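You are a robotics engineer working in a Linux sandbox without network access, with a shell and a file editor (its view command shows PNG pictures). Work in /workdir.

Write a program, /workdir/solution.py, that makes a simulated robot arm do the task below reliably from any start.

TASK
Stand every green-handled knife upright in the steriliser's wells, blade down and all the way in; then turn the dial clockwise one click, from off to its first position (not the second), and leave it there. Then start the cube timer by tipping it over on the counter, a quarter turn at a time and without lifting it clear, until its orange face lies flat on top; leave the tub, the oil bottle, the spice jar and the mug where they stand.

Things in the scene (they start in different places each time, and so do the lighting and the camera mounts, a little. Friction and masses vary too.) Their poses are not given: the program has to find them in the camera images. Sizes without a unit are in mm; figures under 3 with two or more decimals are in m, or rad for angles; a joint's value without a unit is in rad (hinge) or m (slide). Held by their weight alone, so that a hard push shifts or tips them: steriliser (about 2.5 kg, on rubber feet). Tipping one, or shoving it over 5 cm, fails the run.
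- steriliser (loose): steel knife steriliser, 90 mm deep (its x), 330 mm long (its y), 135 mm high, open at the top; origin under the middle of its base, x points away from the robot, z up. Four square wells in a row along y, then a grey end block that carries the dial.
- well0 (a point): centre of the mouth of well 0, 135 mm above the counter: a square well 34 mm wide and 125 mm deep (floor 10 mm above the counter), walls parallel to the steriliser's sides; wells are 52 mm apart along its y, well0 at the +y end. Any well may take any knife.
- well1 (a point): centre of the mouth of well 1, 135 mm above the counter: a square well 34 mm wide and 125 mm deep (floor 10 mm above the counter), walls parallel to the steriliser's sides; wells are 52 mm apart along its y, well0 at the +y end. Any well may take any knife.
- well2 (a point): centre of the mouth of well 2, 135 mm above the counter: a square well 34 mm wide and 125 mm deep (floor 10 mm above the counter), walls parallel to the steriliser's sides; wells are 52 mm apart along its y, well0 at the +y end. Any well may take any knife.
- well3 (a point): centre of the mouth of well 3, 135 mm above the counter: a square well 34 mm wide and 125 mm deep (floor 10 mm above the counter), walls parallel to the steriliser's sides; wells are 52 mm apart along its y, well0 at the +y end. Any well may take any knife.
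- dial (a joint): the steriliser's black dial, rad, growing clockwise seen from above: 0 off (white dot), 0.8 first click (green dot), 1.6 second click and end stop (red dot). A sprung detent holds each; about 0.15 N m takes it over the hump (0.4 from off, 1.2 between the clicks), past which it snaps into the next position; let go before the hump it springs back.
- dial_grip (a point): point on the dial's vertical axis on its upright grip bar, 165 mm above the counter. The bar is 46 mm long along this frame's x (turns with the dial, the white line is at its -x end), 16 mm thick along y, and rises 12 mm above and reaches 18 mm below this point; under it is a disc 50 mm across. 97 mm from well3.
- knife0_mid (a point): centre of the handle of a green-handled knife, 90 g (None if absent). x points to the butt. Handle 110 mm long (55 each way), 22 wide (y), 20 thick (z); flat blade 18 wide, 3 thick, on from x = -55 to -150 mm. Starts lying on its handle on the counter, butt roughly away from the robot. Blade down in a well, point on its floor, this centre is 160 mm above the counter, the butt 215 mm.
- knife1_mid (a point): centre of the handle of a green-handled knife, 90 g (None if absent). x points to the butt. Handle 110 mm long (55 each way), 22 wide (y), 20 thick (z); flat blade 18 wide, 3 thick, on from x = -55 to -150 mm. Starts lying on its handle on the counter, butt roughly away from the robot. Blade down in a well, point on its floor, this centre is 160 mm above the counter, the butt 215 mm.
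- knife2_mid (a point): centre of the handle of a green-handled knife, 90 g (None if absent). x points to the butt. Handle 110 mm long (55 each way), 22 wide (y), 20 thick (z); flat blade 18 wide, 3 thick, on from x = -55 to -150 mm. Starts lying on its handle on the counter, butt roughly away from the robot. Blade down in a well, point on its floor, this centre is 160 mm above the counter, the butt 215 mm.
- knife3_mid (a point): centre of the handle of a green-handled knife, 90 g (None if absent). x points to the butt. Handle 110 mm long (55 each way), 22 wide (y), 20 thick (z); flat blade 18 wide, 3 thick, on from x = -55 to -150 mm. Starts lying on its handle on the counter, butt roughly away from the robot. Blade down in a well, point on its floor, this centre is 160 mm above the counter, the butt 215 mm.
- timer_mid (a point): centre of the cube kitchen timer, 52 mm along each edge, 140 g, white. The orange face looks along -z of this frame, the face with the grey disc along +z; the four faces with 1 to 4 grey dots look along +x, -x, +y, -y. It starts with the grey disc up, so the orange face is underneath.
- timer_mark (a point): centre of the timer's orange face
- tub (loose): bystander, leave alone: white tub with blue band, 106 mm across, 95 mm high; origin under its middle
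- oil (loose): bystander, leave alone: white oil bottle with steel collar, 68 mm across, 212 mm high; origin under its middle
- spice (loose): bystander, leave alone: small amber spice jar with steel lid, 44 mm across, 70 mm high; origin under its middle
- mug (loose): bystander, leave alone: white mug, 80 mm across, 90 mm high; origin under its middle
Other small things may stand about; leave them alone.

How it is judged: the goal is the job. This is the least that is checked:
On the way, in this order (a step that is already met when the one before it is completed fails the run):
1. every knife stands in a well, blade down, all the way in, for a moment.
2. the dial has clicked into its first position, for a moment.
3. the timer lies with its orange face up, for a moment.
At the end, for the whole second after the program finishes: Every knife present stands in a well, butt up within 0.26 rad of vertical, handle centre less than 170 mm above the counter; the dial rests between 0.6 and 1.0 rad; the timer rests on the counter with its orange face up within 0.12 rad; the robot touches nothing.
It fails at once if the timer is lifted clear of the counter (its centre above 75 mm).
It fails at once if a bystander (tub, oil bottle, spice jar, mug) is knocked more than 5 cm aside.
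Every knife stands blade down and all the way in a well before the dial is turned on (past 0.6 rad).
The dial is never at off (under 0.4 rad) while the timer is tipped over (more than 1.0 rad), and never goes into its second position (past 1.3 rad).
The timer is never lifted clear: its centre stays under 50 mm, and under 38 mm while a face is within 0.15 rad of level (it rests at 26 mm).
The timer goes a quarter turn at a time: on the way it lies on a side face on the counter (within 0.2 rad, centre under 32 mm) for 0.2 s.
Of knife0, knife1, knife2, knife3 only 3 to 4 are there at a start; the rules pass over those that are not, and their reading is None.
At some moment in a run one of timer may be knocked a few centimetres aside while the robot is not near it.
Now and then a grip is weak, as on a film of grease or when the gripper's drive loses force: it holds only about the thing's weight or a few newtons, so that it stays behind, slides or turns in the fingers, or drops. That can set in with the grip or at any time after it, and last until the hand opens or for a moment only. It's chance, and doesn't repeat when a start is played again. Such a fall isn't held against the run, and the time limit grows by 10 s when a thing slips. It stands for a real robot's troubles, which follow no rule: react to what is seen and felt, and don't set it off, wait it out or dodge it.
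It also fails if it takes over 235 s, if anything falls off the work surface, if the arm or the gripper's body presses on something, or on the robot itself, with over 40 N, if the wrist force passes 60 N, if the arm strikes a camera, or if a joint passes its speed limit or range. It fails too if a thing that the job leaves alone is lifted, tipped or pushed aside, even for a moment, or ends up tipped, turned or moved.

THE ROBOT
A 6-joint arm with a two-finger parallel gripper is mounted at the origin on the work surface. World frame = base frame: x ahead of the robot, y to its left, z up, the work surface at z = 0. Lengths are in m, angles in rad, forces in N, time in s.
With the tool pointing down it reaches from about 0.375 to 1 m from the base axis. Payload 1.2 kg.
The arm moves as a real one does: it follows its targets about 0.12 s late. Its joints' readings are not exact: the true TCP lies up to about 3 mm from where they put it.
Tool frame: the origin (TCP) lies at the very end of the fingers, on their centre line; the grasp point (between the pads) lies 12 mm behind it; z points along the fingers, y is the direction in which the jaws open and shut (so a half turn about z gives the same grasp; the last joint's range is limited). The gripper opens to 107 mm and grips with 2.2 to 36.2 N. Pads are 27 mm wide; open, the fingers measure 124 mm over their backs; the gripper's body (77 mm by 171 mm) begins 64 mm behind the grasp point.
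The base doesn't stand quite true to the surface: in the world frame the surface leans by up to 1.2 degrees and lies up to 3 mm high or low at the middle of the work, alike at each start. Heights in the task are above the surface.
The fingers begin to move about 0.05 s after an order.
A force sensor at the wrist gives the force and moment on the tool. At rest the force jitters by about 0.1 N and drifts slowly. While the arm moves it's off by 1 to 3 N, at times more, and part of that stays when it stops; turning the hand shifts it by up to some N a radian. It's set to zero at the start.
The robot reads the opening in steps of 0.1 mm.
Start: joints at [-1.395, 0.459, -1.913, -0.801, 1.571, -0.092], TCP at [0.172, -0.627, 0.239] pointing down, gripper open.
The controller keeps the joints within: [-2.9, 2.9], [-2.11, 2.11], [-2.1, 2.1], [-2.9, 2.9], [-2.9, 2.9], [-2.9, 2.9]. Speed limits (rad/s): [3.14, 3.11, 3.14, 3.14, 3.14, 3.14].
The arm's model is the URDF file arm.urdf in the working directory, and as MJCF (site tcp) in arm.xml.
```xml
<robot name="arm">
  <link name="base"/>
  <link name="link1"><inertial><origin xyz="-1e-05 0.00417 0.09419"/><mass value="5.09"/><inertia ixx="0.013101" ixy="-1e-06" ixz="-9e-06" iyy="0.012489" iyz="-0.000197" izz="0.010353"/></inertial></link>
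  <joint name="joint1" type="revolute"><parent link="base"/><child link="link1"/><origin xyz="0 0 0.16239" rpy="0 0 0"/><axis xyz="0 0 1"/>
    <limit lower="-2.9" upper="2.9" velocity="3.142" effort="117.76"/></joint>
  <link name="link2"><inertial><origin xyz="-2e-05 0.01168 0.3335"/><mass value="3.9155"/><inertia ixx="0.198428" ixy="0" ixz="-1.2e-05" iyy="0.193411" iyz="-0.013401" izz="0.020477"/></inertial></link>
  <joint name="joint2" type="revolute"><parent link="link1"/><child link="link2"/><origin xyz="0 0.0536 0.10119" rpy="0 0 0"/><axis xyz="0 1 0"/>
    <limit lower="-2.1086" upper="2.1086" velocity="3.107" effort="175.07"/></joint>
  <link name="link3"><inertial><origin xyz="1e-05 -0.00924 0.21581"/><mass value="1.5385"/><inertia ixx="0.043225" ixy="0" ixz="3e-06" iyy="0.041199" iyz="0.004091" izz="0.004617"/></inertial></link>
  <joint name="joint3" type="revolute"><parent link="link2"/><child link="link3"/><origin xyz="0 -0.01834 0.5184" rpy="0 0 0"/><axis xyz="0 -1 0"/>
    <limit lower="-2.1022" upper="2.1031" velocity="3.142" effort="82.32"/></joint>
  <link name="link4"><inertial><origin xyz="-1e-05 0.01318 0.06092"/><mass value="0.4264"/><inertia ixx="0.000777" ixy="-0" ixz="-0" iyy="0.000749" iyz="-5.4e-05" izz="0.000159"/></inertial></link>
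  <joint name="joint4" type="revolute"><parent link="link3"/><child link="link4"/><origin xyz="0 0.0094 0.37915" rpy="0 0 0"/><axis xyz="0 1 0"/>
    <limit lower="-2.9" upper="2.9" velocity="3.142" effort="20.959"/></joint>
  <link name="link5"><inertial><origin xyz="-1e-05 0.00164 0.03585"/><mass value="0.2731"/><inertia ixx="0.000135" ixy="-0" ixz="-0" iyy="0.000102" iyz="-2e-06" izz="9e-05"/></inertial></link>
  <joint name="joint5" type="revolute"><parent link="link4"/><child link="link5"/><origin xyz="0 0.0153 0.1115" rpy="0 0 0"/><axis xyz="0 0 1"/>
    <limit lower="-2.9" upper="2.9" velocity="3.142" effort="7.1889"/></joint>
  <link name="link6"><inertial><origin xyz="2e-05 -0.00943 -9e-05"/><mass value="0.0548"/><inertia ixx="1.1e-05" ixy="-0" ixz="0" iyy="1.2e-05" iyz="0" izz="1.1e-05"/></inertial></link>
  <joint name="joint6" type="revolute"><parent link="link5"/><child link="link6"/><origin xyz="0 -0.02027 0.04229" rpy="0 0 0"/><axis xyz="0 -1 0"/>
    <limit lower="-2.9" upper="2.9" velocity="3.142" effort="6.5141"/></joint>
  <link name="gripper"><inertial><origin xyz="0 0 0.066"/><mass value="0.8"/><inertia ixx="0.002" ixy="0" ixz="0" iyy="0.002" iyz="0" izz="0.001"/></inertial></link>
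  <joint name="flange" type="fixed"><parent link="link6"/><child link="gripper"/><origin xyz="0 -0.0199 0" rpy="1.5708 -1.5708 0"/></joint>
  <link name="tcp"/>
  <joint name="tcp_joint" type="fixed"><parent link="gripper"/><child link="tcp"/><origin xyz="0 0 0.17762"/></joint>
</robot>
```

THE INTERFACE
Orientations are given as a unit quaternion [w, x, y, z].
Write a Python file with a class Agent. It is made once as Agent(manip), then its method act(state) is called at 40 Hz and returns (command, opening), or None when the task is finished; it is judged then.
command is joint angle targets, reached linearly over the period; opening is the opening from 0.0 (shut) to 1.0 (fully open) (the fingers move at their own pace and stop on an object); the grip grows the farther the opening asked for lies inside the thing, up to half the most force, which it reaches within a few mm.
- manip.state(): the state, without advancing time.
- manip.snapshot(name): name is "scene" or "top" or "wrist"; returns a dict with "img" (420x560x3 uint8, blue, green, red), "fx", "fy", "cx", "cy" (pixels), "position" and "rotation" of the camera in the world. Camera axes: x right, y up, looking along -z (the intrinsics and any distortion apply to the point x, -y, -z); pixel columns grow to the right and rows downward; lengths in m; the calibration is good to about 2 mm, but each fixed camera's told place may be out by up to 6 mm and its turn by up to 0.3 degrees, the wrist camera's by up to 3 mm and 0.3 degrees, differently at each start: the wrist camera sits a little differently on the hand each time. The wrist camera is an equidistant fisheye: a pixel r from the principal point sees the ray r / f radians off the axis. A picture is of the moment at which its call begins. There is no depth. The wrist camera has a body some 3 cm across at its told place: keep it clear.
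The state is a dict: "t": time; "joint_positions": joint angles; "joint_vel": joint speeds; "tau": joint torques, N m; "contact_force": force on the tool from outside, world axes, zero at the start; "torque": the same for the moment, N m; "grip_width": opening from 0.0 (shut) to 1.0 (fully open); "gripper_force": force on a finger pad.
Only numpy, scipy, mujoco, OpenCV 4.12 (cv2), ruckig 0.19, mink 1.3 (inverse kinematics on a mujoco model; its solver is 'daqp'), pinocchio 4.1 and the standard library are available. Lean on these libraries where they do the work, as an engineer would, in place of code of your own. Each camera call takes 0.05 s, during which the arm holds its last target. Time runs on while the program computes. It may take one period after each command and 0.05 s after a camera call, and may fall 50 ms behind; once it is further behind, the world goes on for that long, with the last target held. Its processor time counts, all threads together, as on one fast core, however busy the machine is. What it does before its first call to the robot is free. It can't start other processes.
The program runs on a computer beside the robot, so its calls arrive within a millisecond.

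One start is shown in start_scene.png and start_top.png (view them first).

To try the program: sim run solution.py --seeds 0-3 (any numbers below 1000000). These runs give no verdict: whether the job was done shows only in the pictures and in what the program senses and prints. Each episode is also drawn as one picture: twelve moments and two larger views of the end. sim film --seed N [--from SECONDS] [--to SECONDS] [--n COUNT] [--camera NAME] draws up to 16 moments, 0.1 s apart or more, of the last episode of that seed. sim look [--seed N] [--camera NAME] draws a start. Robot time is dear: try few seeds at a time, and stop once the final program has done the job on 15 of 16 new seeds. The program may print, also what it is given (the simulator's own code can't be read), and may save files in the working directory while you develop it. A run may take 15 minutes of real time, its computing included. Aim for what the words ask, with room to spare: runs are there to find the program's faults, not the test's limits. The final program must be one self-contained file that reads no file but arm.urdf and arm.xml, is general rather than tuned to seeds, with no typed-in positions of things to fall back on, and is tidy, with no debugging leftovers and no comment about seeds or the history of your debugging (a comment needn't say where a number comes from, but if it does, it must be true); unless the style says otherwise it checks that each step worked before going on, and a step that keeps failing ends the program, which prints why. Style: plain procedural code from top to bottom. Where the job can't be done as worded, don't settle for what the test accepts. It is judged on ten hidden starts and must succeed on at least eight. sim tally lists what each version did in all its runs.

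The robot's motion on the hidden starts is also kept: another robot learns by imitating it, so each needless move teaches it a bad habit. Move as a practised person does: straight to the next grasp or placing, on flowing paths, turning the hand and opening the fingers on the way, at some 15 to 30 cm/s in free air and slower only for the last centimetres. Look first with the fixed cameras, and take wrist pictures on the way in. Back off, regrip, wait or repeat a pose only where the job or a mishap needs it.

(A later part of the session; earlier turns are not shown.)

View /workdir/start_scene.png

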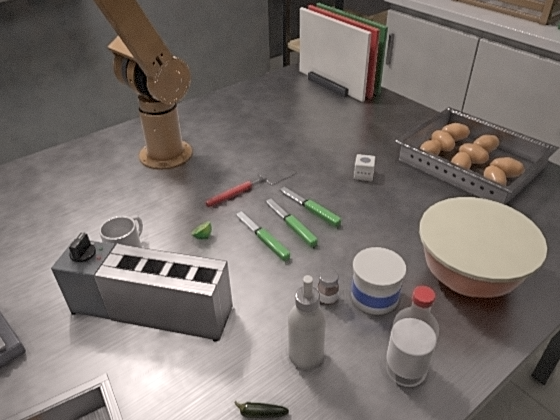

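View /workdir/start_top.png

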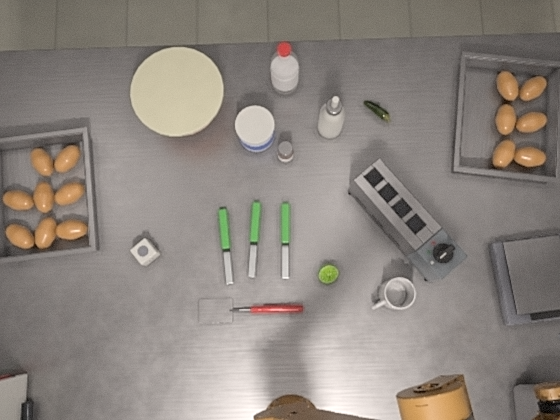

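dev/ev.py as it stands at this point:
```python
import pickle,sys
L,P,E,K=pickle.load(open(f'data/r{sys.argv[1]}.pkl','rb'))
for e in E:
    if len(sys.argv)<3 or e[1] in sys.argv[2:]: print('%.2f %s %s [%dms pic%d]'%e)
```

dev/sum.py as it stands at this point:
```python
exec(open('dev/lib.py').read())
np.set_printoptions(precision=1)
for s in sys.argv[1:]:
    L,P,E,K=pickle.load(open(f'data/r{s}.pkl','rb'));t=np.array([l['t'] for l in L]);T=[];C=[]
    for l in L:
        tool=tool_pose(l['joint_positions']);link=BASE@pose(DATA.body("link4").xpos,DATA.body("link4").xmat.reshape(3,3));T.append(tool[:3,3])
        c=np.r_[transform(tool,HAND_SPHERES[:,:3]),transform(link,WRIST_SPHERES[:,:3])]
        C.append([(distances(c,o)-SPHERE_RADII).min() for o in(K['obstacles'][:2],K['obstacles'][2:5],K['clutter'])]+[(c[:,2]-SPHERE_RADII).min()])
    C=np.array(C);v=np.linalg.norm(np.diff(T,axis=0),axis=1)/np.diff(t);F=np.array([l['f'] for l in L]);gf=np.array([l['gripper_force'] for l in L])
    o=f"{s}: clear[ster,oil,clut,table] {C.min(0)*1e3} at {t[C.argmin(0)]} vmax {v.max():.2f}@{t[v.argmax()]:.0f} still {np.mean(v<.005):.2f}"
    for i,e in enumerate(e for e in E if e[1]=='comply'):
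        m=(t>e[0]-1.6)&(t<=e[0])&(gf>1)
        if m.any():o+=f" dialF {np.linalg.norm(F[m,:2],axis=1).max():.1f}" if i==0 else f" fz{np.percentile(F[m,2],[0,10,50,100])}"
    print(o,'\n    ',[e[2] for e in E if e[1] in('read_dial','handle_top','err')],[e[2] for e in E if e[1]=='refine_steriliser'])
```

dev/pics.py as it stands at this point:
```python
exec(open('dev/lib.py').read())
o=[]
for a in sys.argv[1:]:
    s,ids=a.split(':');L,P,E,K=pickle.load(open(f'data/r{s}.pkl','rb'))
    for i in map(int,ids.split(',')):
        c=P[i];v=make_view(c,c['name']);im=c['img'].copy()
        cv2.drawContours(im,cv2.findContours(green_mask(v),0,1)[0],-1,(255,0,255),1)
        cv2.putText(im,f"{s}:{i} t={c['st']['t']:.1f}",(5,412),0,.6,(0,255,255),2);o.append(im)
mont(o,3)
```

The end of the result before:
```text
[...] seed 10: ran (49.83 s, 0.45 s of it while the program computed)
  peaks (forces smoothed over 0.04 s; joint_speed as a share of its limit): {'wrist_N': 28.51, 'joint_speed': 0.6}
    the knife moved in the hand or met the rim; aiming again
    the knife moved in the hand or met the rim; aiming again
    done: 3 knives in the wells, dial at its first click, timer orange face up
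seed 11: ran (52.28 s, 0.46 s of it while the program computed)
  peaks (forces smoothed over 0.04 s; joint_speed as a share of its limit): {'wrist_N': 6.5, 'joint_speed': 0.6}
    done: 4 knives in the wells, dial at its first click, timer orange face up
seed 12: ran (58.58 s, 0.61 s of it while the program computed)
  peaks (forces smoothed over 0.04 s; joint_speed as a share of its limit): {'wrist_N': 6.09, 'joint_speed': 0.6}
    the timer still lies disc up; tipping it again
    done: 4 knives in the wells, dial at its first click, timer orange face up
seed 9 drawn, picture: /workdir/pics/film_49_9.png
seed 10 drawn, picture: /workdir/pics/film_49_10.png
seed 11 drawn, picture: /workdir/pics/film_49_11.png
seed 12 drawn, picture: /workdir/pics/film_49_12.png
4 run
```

```bash
cd /workdir && python dev/ev.py 10 measure_hold err handle_ends feel_along stow_knife handle_top; python dev/ev.py 12 find_timer refine_timer tip_over grip comply shows_orange feel_along plan_tipping| tail -25; python dev/sum.py 9 10 11 12; cat dev/log.py
```

```text
6.18 feel_along True [0ms pic4]
6.43 handle_ends [153. 356.] [4ms pic5]
7.33 handle_ends [153. 357.] [0ms pic6]
8.56 handle_ends [152. 357.] [0ms pic7]
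9.13 feel_along False [0ms pic7]
9.76 measure_hold [ 0.0072  0.     -0.0029  3.1416  0.2304] [36ms pic9]
9.76 err -14.9/-7.1/1.2 [0ms pic0]
10.33 measure_hold [ 0.0073  0.     -0.0029  3.1416  0.2524] [32ms pic11]
10.33 err -5.1/-2.3/-0.1 [0ms pic0]
12.68 feel_along True [0ms pic11]
12.68 handle_top 0.2140 [4ms pic12]
13.23 stow_knife None [0ms pic12]
15.96 feel_along True [0ms pic13]
16.21 handle_ends [152. 356.] [4ms pic14]
17.23 handle_ends [153. 357.] [0ms pic15]
18.58 handle_ends [152. 356.] [0ms pic16]
20.48 feel_along True [0ms pic16]
20.48 handle_top 0.2140 [4ms pic17]
21.03 stow_knife None [0ms pic17]
24.08 feel_along True [0ms pic18]
24.33 handle_ends [153. 356.] [0ms pic19]
25.51 handle_ends [153. 358.] [0ms pic20]
27.01 handle_ends [153. 357.] [0ms pic21]
27.58 feel_along False [0ms pic21]
28.21 measure_hold [ 0.0068  0.     -0.0008  3.1416  0.2838] [33ms pic23]
28.21 err -25.4/-12.5/2.2 [0ms pic0]
28.81 measure_hold [ 0.0065  0.     -0.0013  3.1416  0.2773] [36ms pic25]
28.81 err -1.0/-0.6/0.4 [0ms pic0]
31.16 feel_along True [0ms pic25]
31.16 handle_top 0.2140 [0ms pic26]
31.71 stow_knife None [0ms pic26]
33.61 feel_along True [0ms pic27]
40.31 feel_along True [0ms pic30]
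44.56 feel_along True [0ms pic31]
33.34 feel_along True [0ms pic22]
35.89 feel_along True [0ms pic24]
37.34 comply None [0ms pic24]
37.94 find_timer [0.4466 0.4081 0.     0.7132 0.    ] [33ms pic26]
37.94 plan_tipping ([0.4466 0.4081 0.     2.284  0.    ], 0) [175ms pic26]
41.52 find_timer [0.4477 0.4104 0.     0.7532 0.    ] [35ms pic27]
42.75 feel_along True [0ms pic27]
43.02 grip None [0ms pic27]
45.45 comply None [0ms pic27]
45.55 tip_over None [0ms pic27]
46.58 find_timer [ 0.4441  0.4135  0.     -0.7305  0.    ] [32ms pic28]
47.15 plan_tipping ([0.4441 0.4135 0.     2.4111 0.    ], 0) [126ms pic28]
47.88 find_timer [ 0.4444  0.4132  0.     -0.7238  0.    ] [28ms pic29]
49.08 feel_along True [0ms pic29]
49.36 grip None [0ms pic29]
51.78 comply None [0ms pic29]
51.88 tip_over None [0ms pic29]
52.91 find_timer None [32ms pic30]
52.91 refine_timer [0.4057 0.4475 0.     2.4178 0.    ] [4ms pic30]
53.38 feel_along True [0ms pic30]
53.66 grip None [0ms pic30]
56.08 comply None [0ms pic30]
56.18 tip_over None [0ms pic30]
57.08 refine_timer [0.3676 0.4811 0.     2.4178 0.    ] [8ms pic32]
57.08 shows_orange True [0ms pic32]
9: clear[ster,oil,clut,table] [23.2 36.9 25.3 28.2] at [10.2  6.1 48.1 46.5] vmax 0.31@2 still 0.11 dialF 1.7 fz[1.3 2.7 4.9 7. ] fz[-0.3  2.4  4.2  5.6] 
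     ['0.2140', '0.2140', '0.2140', '0.9/0.3/1.1', '0.2140', '0.7500'] ['[ 0.5979 -0.2779  0.0007 -0.9598  0.    ]']
10: clear[ster,oil,clut,table] [36.6 31.8 23.  22.3] at [20.7 12.4 44.5 44.5] vmax 0.31@2 still 0.12 dialF 6.5 fz[-0.6  1.   4.4  6.2] fz[0.5 2.9 5.2 7. ] 
     ['-14.9/-7.1/1.2', '-5.1/-2.3/-0.1', '0.2140', '0.2140', '-25.4/-12.5/2.2', '-1.0/-0.6/0.4', '0.2140', '0.7500'] ['[ 0.6071 -0.2901  0.0017 -1.1086  0.    ]']
11: clear[ster,oil,clut,table] [33.7 47.5 22.2 24.4] at [17.4  5.9 42.8 45.8] vmax 0.31@2 still 0.11 dialF 5.8 fz[0.8 1.2 3.4 5.2] fz[0.3 3.1 5.2 6.9] 
     ['0.2140', '0.2160', '-1.1/0.0/0.7', '0.2160', '0.2140', '0.7500'] ['[ 0.5591 -0.2778 -0.0007 -1.138   0.    ]']
12: clear[ster,oil,clut,table] [27.3 29.5  1.8 35. ] at [10.2  5.9 10.2 45.8] vmax 0.31@2 still 0.11 dialF 4.8 fz[-1.1 -0.4  0.3  1.4] fz[0.7 1.4 3.6 6.2] fz[-1.3  0.7  3.6  6.1] 
     ['0.2120', '0.2140', '0.2140', '0.2140', '0.7500'] ['[ 0.5651 -0.2601  0.0007 -1.1074  0.    ]']
exec(open('dev/lib.py').read())
L,P,E,K=pickle.load(open(f'data/r{sys.argv[1]}.pkl','rb'))
for a in sys.argv[2:]:
  t0,t1,n=map(float,a.split(','))
  for l in [l for l in L if t0<=l['t']<=t1][::int(n)]:
    T=tool_pose(l['joint_positions']);print('%.2f'%l['t'],(T[:3,3]*1e3).round(1),'f',l['f'].round(1),'gap %.1f gf %.1f'%(l['grip_width']*107,l['gripper_force']),l['torque'].round(2))
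  print()
```

```bash
cd /workdir && python dev/log.py 10 8.4,9.5,2 11,12.7,4 18.4,20.5,4 26.9,27.9,2; python dev/ev.py 10 refine_knife refine_steriliser wrist_camera_shift survey; python dev/pics.py 10:5,7,8,14,16,17,19,21,22
```

View /workdir/data/m.png

```bash
cd /workdir && sim film --seed 10 --from 8.2 --to 9.3 --n 12 --camera scene
```

```text
8.41 [ 642.4 -181.6  316.8] f [-1.7  0.4 -0.3] gap 21.9 gf 18.1 [ 0.76  0.41 -0.04]
8.46 [ 645.8 -190.2  320.8] f [ 0.4 -0.3 -1.5] gap 21.9 gf 18.1 [ 0.77  0.41 -0.04]
8.51 [ 649.5 -198.9  323.6] f [ 0.8 -0.9 -0.8] gap 21.9 gf 18.1 [ 0.75  0.41 -0.05]
8.56 [ 653.7 -207.7  324.8] f [-0.6 -0.1 -1. ] gap 21.9 gf 18.1 [ 0.76  0.39 -0.05]
8.66 [ 661.  -223.8  323.9] f [-0.1 -1.1 -0.2] gap 21.9 gf 18.1 [ 0.79  0.41 -0.04]
8.71 [ 663.6 -229.1  322.8] f [-0.8  0.7 -1.5] gap 21.9 gf 18.1 [ 0.83  0.43 -0.05]
8.76 [ 667.1 -235.3  322.5] f [-0.5  0.1 -2.1] gap 21.9 gf 18.1 [ 0.81  0.42 -0.03]
8.81 [ 670.7 -242.2  322.2] f [-0.  -0.4 -1.9] gap 21.9 gf 18.1 [ 0.75  0.4  -0.01]
8.86 [ 673.8 -248.8  320.8] f [-0.2 -0.2 -1.3] gap 21.9 gf 18.1 [ 0.74  0.38 -0.05]
8.91 [ 676.2 -254.1  317.9] f [-1.1 -0.3 -1. ] gap 21.9 gf 18.1 [ 0.73  0.37 -0.05]
8.96 [ 677.7 -257.6  313.4] f [-0.5 -0.7 -1.1] gap 21.9 gf 18.1 [ 0.75  0.39 -0.04]
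9.01 [ 678.7 -259.4  307.9] f [-0.3  0.1 -0.2] gap 21.9 gf 18.1 [ 0.76  0.39 -0.04]
9.06 [ 679.1 -260.   301.4] f [ 0.2 -0.4 -1.3] gap 21.9 gf 18.1 [ 0.78  0.4  -0.05]
9.11 [ 679.2 -260.   294.4] f [ 0.3  0.  -0.8] gap 21.9 gf 18.1 [ 0.8   0.42 -0.05]
9.16 [ 680.5 -261.1  291.5] f [-2.4  2.5 32.7] gap 22.0 gf 18.1 [-4.99 -2.05 -0.43]
9.21 [ 682.  -261.4  291.2] f [-2.4  1.1 22.6] gap 22.1 gf 18.1 [-3.29 -1.13 -0.45]
9.26 [ 681.1 -260.9  291.7] f [-1.2  0.   7.7] gap 22.0 gf 17.9 [-0.67 -0.22 -0.15]
9.31 [ 680.3 -260.4  292.1] f [-0.  -0.2 -1.1] gap 22.0 gf 17.9 [ 0.72  0.37 -0.03]
9.36 [ 679.5 -260.2  292.3] f [-0.3 -0.3 -1.5] gap 22.0 gf 17.9 [ 0.83  0.45 -0.06]
9.41 [ 678.9 -260.1  293.4] f [-0.7 -0.4 -1.8] gap 22.0 gf 17.9 [ 0.87  0.45 -0.07]
9.46 [ 678.9 -259.9  296.3] f [-0.2 -0.7 -2.3] gap 22.0 gf 17.9 [ 0.85  0.44 -0.04]

11.01 [ 678.3 -258.1  307.1] f [ 0.2  0.5 -1.7] gap 22.0 gf 17.9 [ 0.79  0.4  -0.03]
11.11 [ 678.2 -258.2  301.2] f [-0.3 -0.1 -0.5] gap 22.0 gf 17.9 [ 0.78  0.42 -0.04]
11.21 [ 678.2 -258.3  295.4] f [-0.   0.2 -1.3] gap 22.0 gf 17.9 [ 0.77  0.41 -0.05]
11.31 [ 678.2 -258.4  289.2] f [ 0.1 -0.6 -0.7] gap 22.0 gf 17.9 [ 0.76  0.39 -0.04]
11.41 [ 678.3 -258.4  281. ] f [-0.3  0.2 -0.4] gap 22.0 gf 17.9 [ 0.76  0.4  -0.05]
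11.51 [ 678.3 -258.2  269.1] f [ 0.2  0.1 -1.2] gap 22.0 gf 17.9 [ 0.77  0.4  -0.04]
11.61 [ 678.3 -258.1  254.8] f [ 0.8 -0.4 -0.4] gap 22.0 gf 17.9 [ 0.77  0.42 -0.04]
11.71 [ 678.3 -258.   240.2] f [-0.7 -0.3 -1.1] gap 22.0 gf 17.9 [ 0.79  0.42 -0.04]
11.81 [ 678.3 -258.   226.1] f [-0.2 -0.1 -1.3] gap 22.0 gf 17.9 [ 0.79  0.42 -0.05]
11.91 [ 678.1 -257.9  213.6] f [-0.3 -0.1 -1.3] gap 22.0 gf 17.9 [ 0.81  0.42 -0.04]
12.01 [ 678.1 -257.9  204.5] f [ 0.4 -0.  -1.8] gap 22.0 gf 17.9 [ 0.79  0.42 -0.04]
12.11 [ 678.2 -258.   198.5] f [ 0.2  0.1 -1. ] gap 22.0 gf 17.9 [ 0.77  0.4  -0.04]
12.21 [ 678.4 -258.   193.1] f [ 0.5 -0.8 -0.9] gap 22.0 gf 17.9 [ 0.79  0.41 -0.03]
12.31 [ 678.3 -258.   187.4] f [-0.2 -0.6 -1.2] gap 22.0 gf 17.9 [ 0.77  0.42 -0.04]
12.41 [ 678.3 -258.   181.3] f [-0.2 -0.1 -0.6] gap 22.0 gf 17.9 [ 0.78  0.41 -0.05]
12.51 [ 678.2 -257.9  175.7] f [-0.5 -0.7 -1.1] gap 22.0 gf 17.9 [ 0.8   0.42 -0.04]
12.61 [ 678.1 -257.9  172. ] f [-0.2  0.1 -1.4] gap 22.0 gf 17.9 [ 0.78  0.41 -0.03]

18.41 [ 596.3 -199.1  315.9] f [ 0.1  0.8 -1.3] gap 21.9 gf 18.0 [ 0.75  0.42 -0.07]
18.51 [ 601.2 -217.7  322.9] f [ 0.2 -1.2 -1.3] gap 21.9 gf 18.0 [ 0.78  0.42 -0.08]
18.66 [ 613.3 -243.9  324.3] f [ 0.6 -1.6 -1.7] gap 21.9 gf 18.0 [ 0.76  0.41 -0.04]
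18.76 [ 618.9 -255.1  322.4] f [-0.4  1.4 -2.5] gap 21.9 gf 18.0 [ 0.83  0.44 -0.05]
18.86 [ 625.9 -268.7  321.6] f [ 0.6  0.7 -2.2] gap 21.9 gf 18.0 [ 0.76  0.4  -0.04]
18.96 [ 630.5 -279.1  315.8] f [ 0.6 -0.6 -0.7] gap 21.9 gf 18.0 [ 0.74  0.4  -0.06]
19.06 [ 632.5 -282.9  304.7] f [ 0.   0.7 -0.5] gap 21.9 gf 18.0 [ 0.8   0.41 -0.06]
19.16 [ 632.6 -283.2  290.9] f [-0.8  0.8 -1.8] gap 21.9 gf 18.0 [ 0.81  0.43 -0.04]
19.26 [ 632.6 -283.2  276.9] f [ 0.6 -0.3 -0.6] gap 21.9 gf 18.0 [ 0.82  0.41 -0.05]
19.36 [ 632.7 -283.2  262.7] f [ 0.1  0.4 -1.9] gap 21.9 gf 18.0 [ 0.81  0.42 -0.04]
19.46 [ 632.7 -283.1  248.4] f [ 1.  -0.2  0.2] gap 21.9 gf 18.0 [ 0.8   0.42 -0.05]
19.56 [ 632.7 -283.1  234.1] f [ 0.3 -0.4 -1.1] gap 21.9 gf 18.0 [ 0.81  0.42 -0.04]
19.66 [ 632.6 -283.1  220.5] f [-0.1 -0.  -1.3] gap 21.9 gf 18.0 [ 0.83  0.43 -0.04]
19.76 [ 632.5 -283.1  209.4] f [ 0.2  0.4 -1.6] gap 21.9 gf 18.0 [ 0.85  0.43 -0.03]
19.86 [ 632.5 -283.   202.1] f [ 0.8 -0.1 -0.4] gap 21.9 gf 18.0 [ 0.82  0.43 -0.05]
19.96 [ 632.7 -283.1  196.7] f [-0.1 -0.9 -0.9] gap 21.9 gf 18.0 [ 0.81  0.41 -0.05]
20.06 [ 632.8 -283.   191.2] f [-0.3 -0.1 -1.3] gap 21.9 gf 18.0 [ 0.8   0.42 -0.05]
20.16 [ 632.7 -283.   185.2] f [-0.3  0.3 -2.2] gap 21.9 gf 18.0 [ 0.81  0.44 -0.05]
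20.26 [ 632.7 -283.   179.3] f [ 0.   0.5 -1.4] gap 21.9 gf 18.0 [ 0.82  0.41 -0.05]
20.36 [ 632.5 -283.   174.4] f [ 0.7 -0.3 -2.1] gap 21.9 gf 18.0 [ 0.82  0.43 -0.04]
20.46 [ 632.5 -283.   172. ] f [-0.1 -0.5 -1.2] gap 21.9 gf 18.0 [ 0.83  0.43 -0.05]

26.91 [ 553.2 -236.2  322. ] f [-0.1 -0.6 -1.1] gap 21.9 gf 18.1 [ 0.76  0.41 -0.07]
26.96 [ 556.4 -245.4  324. ] f [-0.9 -0.4 -1.5] gap 21.9 gf 18.1 [ 0.78  0.4  -0.06]
27.01 [ 560.3 -254.2  325. ] f [-0.6 -0.7 -0.5] gap 21.9 gf 18.1 [ 0.78  0.41 -0.03]
27.11 [ 567.6 -269.7  324.5] f [ 0.4 -0.7 -1.5] gap 21.9 gf 18.1 [ 0.78  0.41 -0.05]
27.16 [ 570.4 -275.   323.7] f [ 0.1  0.6 -0.8] gap 21.9 gf 18.1 [ 0.85  0.44 -0.04]
27.21 [ 573.9 -281.1  323.3] f [ 0.1  0.9 -0.4] gap 21.9 gf 18.1 [ 0.81  0.43 -0.04]
27.26 [ 577.6 -288.1  322.9] f [ 0.6 -0.3 -1.5] gap 21.9 gf 18.1 [ 0.74  0.39 -0.01]
27.31 [ 580.7 -294.7  321.3] f [1.5 0.3 0.1] gap 21.9 gf 18.1 [ 0.76  0.4  -0.05]
27.36 [ 583.1 -300.1  318.2] f [ 1.1 -0.9 -1.2] gap 21.9 gf 18.1 [ 0.73  0.39 -0.05]
27.41 [ 584.6 -303.6  313.6] f [-0.1 -0.4 -2.1] gap 21.9 gf 18.1 [ 0.78  0.4  -0.06]
27.46 [ 585.7 -305.5  308. ] f [ 0.3  0.3 -0.5] gap 21.9 gf 18.1 [ 0.77  0.4  -0.03]
27.51 [ 586.1 -306.1  301.5] f [ 0.2 -0.1 -0.3] gap 21.9 gf 18.1 [ 0.78  0.41 -0.04]
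27.56 [ 586.1 -306.2  294.5] f [ 0.  -0.3 -0.5] gap 21.9 gf 18.1 [ 0.81  0.42 -0.05]
27.61 [ 587.5 -307.5  290.9] f [-3.4  3.  31.8] gap 21.9 gf 18.1 [-4.89 -2.05 -0.45]
27.66 [ 589.5 -308.4  290.3] f [-2.6  1.4 25.3] gap 22.1 gf 18.1 [-3.74 -1.37 -0.47]
27.71 [ 588.4 -307.6  290.7] f [-0.9  0.1  6.7] gap 22.0 gf 17.9 [-0.54 -0.17 -0.12]
27.76 [ 587.2 -306.8  291.1] f [-0.4 -0.2 -0.4] gap 22.0 gf 17.9 [ 0.73  0.37 -0.08]
27.81 [ 586.3 -306.5  291.6] f [-0.1  0.3 -1.2] gap 22.0 gf 17.9 [ 0.82  0.44 -0.05]
27.86 [ 585.8 -306.2  293. ] f [-0.1  0.3 -1.9] gap 22.0 gf 17.9 [ 0.86  0.46 -0.06]

0.00 wrist_camera_shift [ 0.0018 -0.0012 -0.0023] [8ms pic0]
0.00 survey ([0.5221 0.2474 0.01   0.14   0.    ], [0.5361 0.0921 0.01   0.1279 0.    ], [0.5432 0.168  0.01   0.1083 0.    ]) [424ms pic2]
3.61 refine_steriliser [ 0.6071 -0.2901  0.0017 -1.1086  0.    ] [12ms pic3]
5.18 refine_knife [0.5423 0.0857 0.01   0.1354 0.    ] [4ms pic4]
14.96 refine_knife [0.5501 0.1616 0.01   0.1174 0.    ] [4ms pic13]
23.08 refine_knife [0.5288 0.2417 0.01   0.1477 0.    ] [4ms pic18]
```

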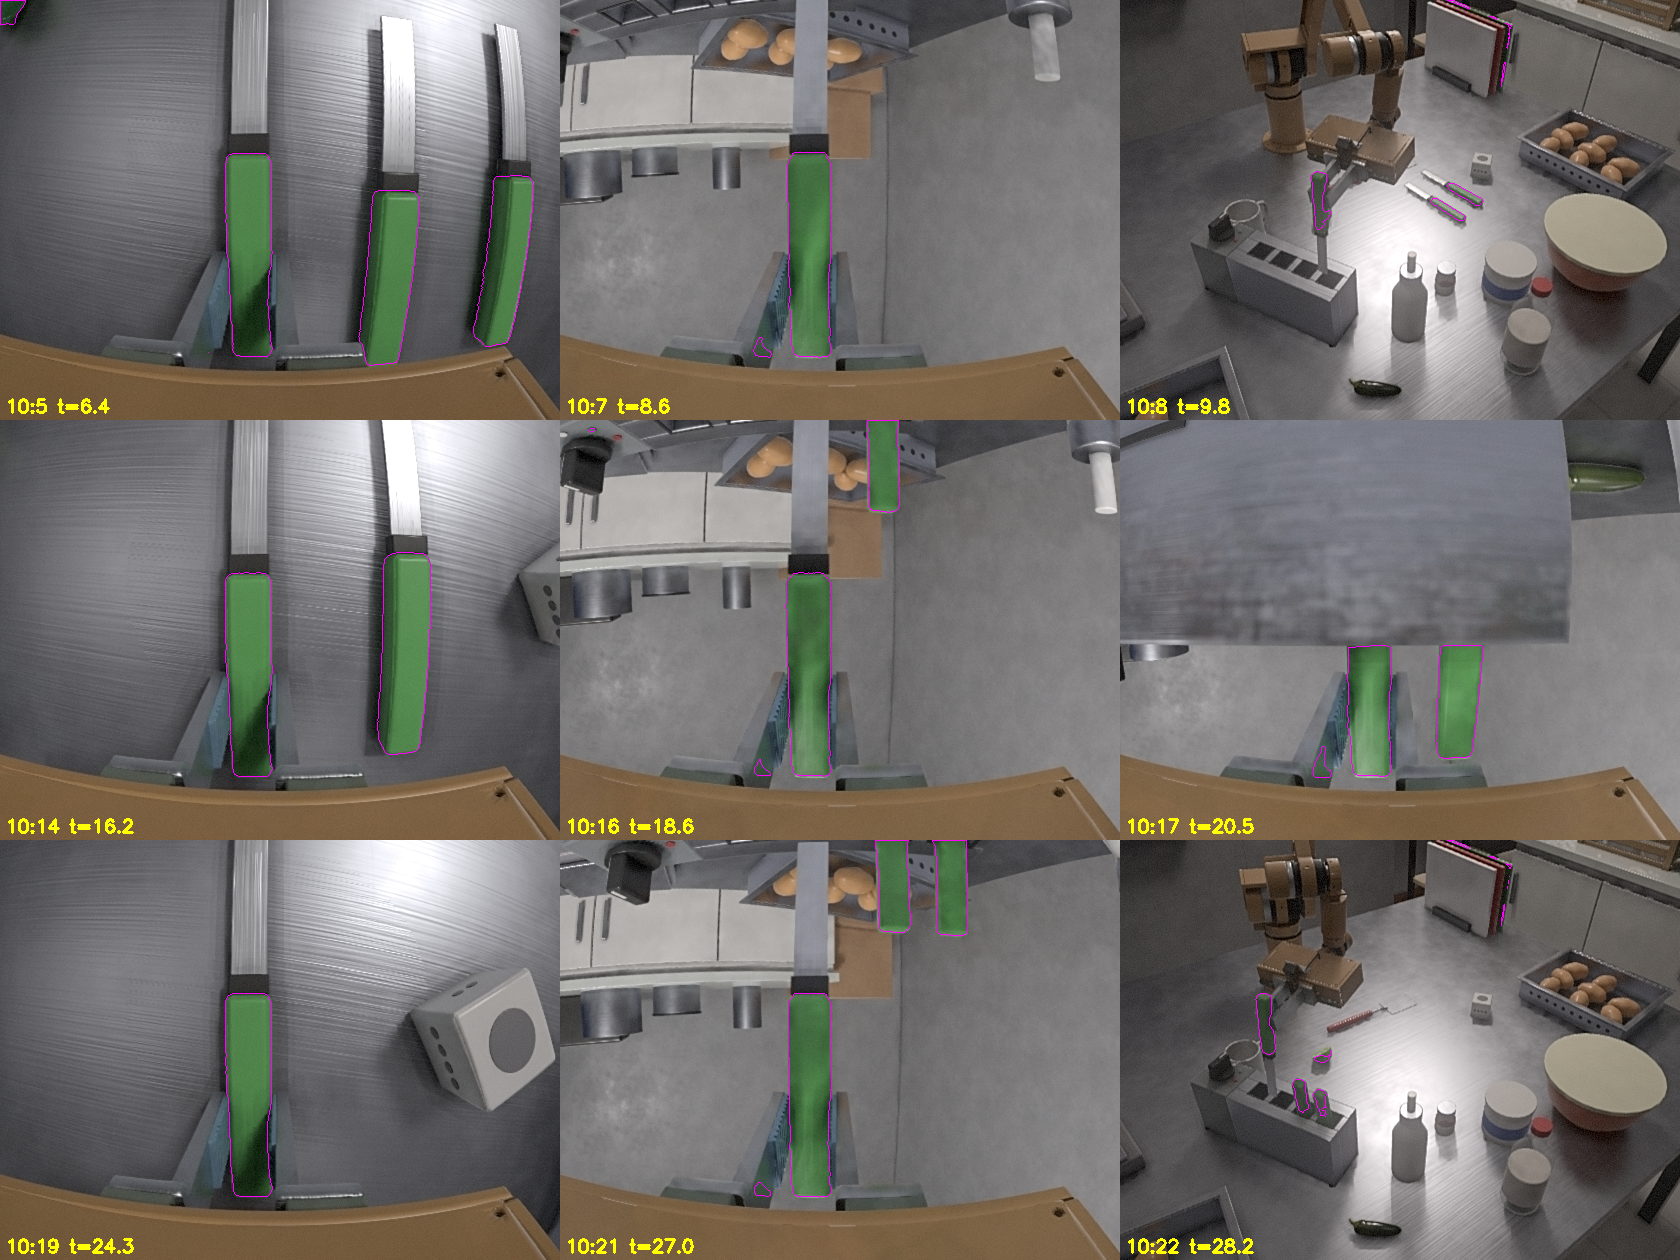

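```text
picture: /workdir/pics/part_1_10.png
```

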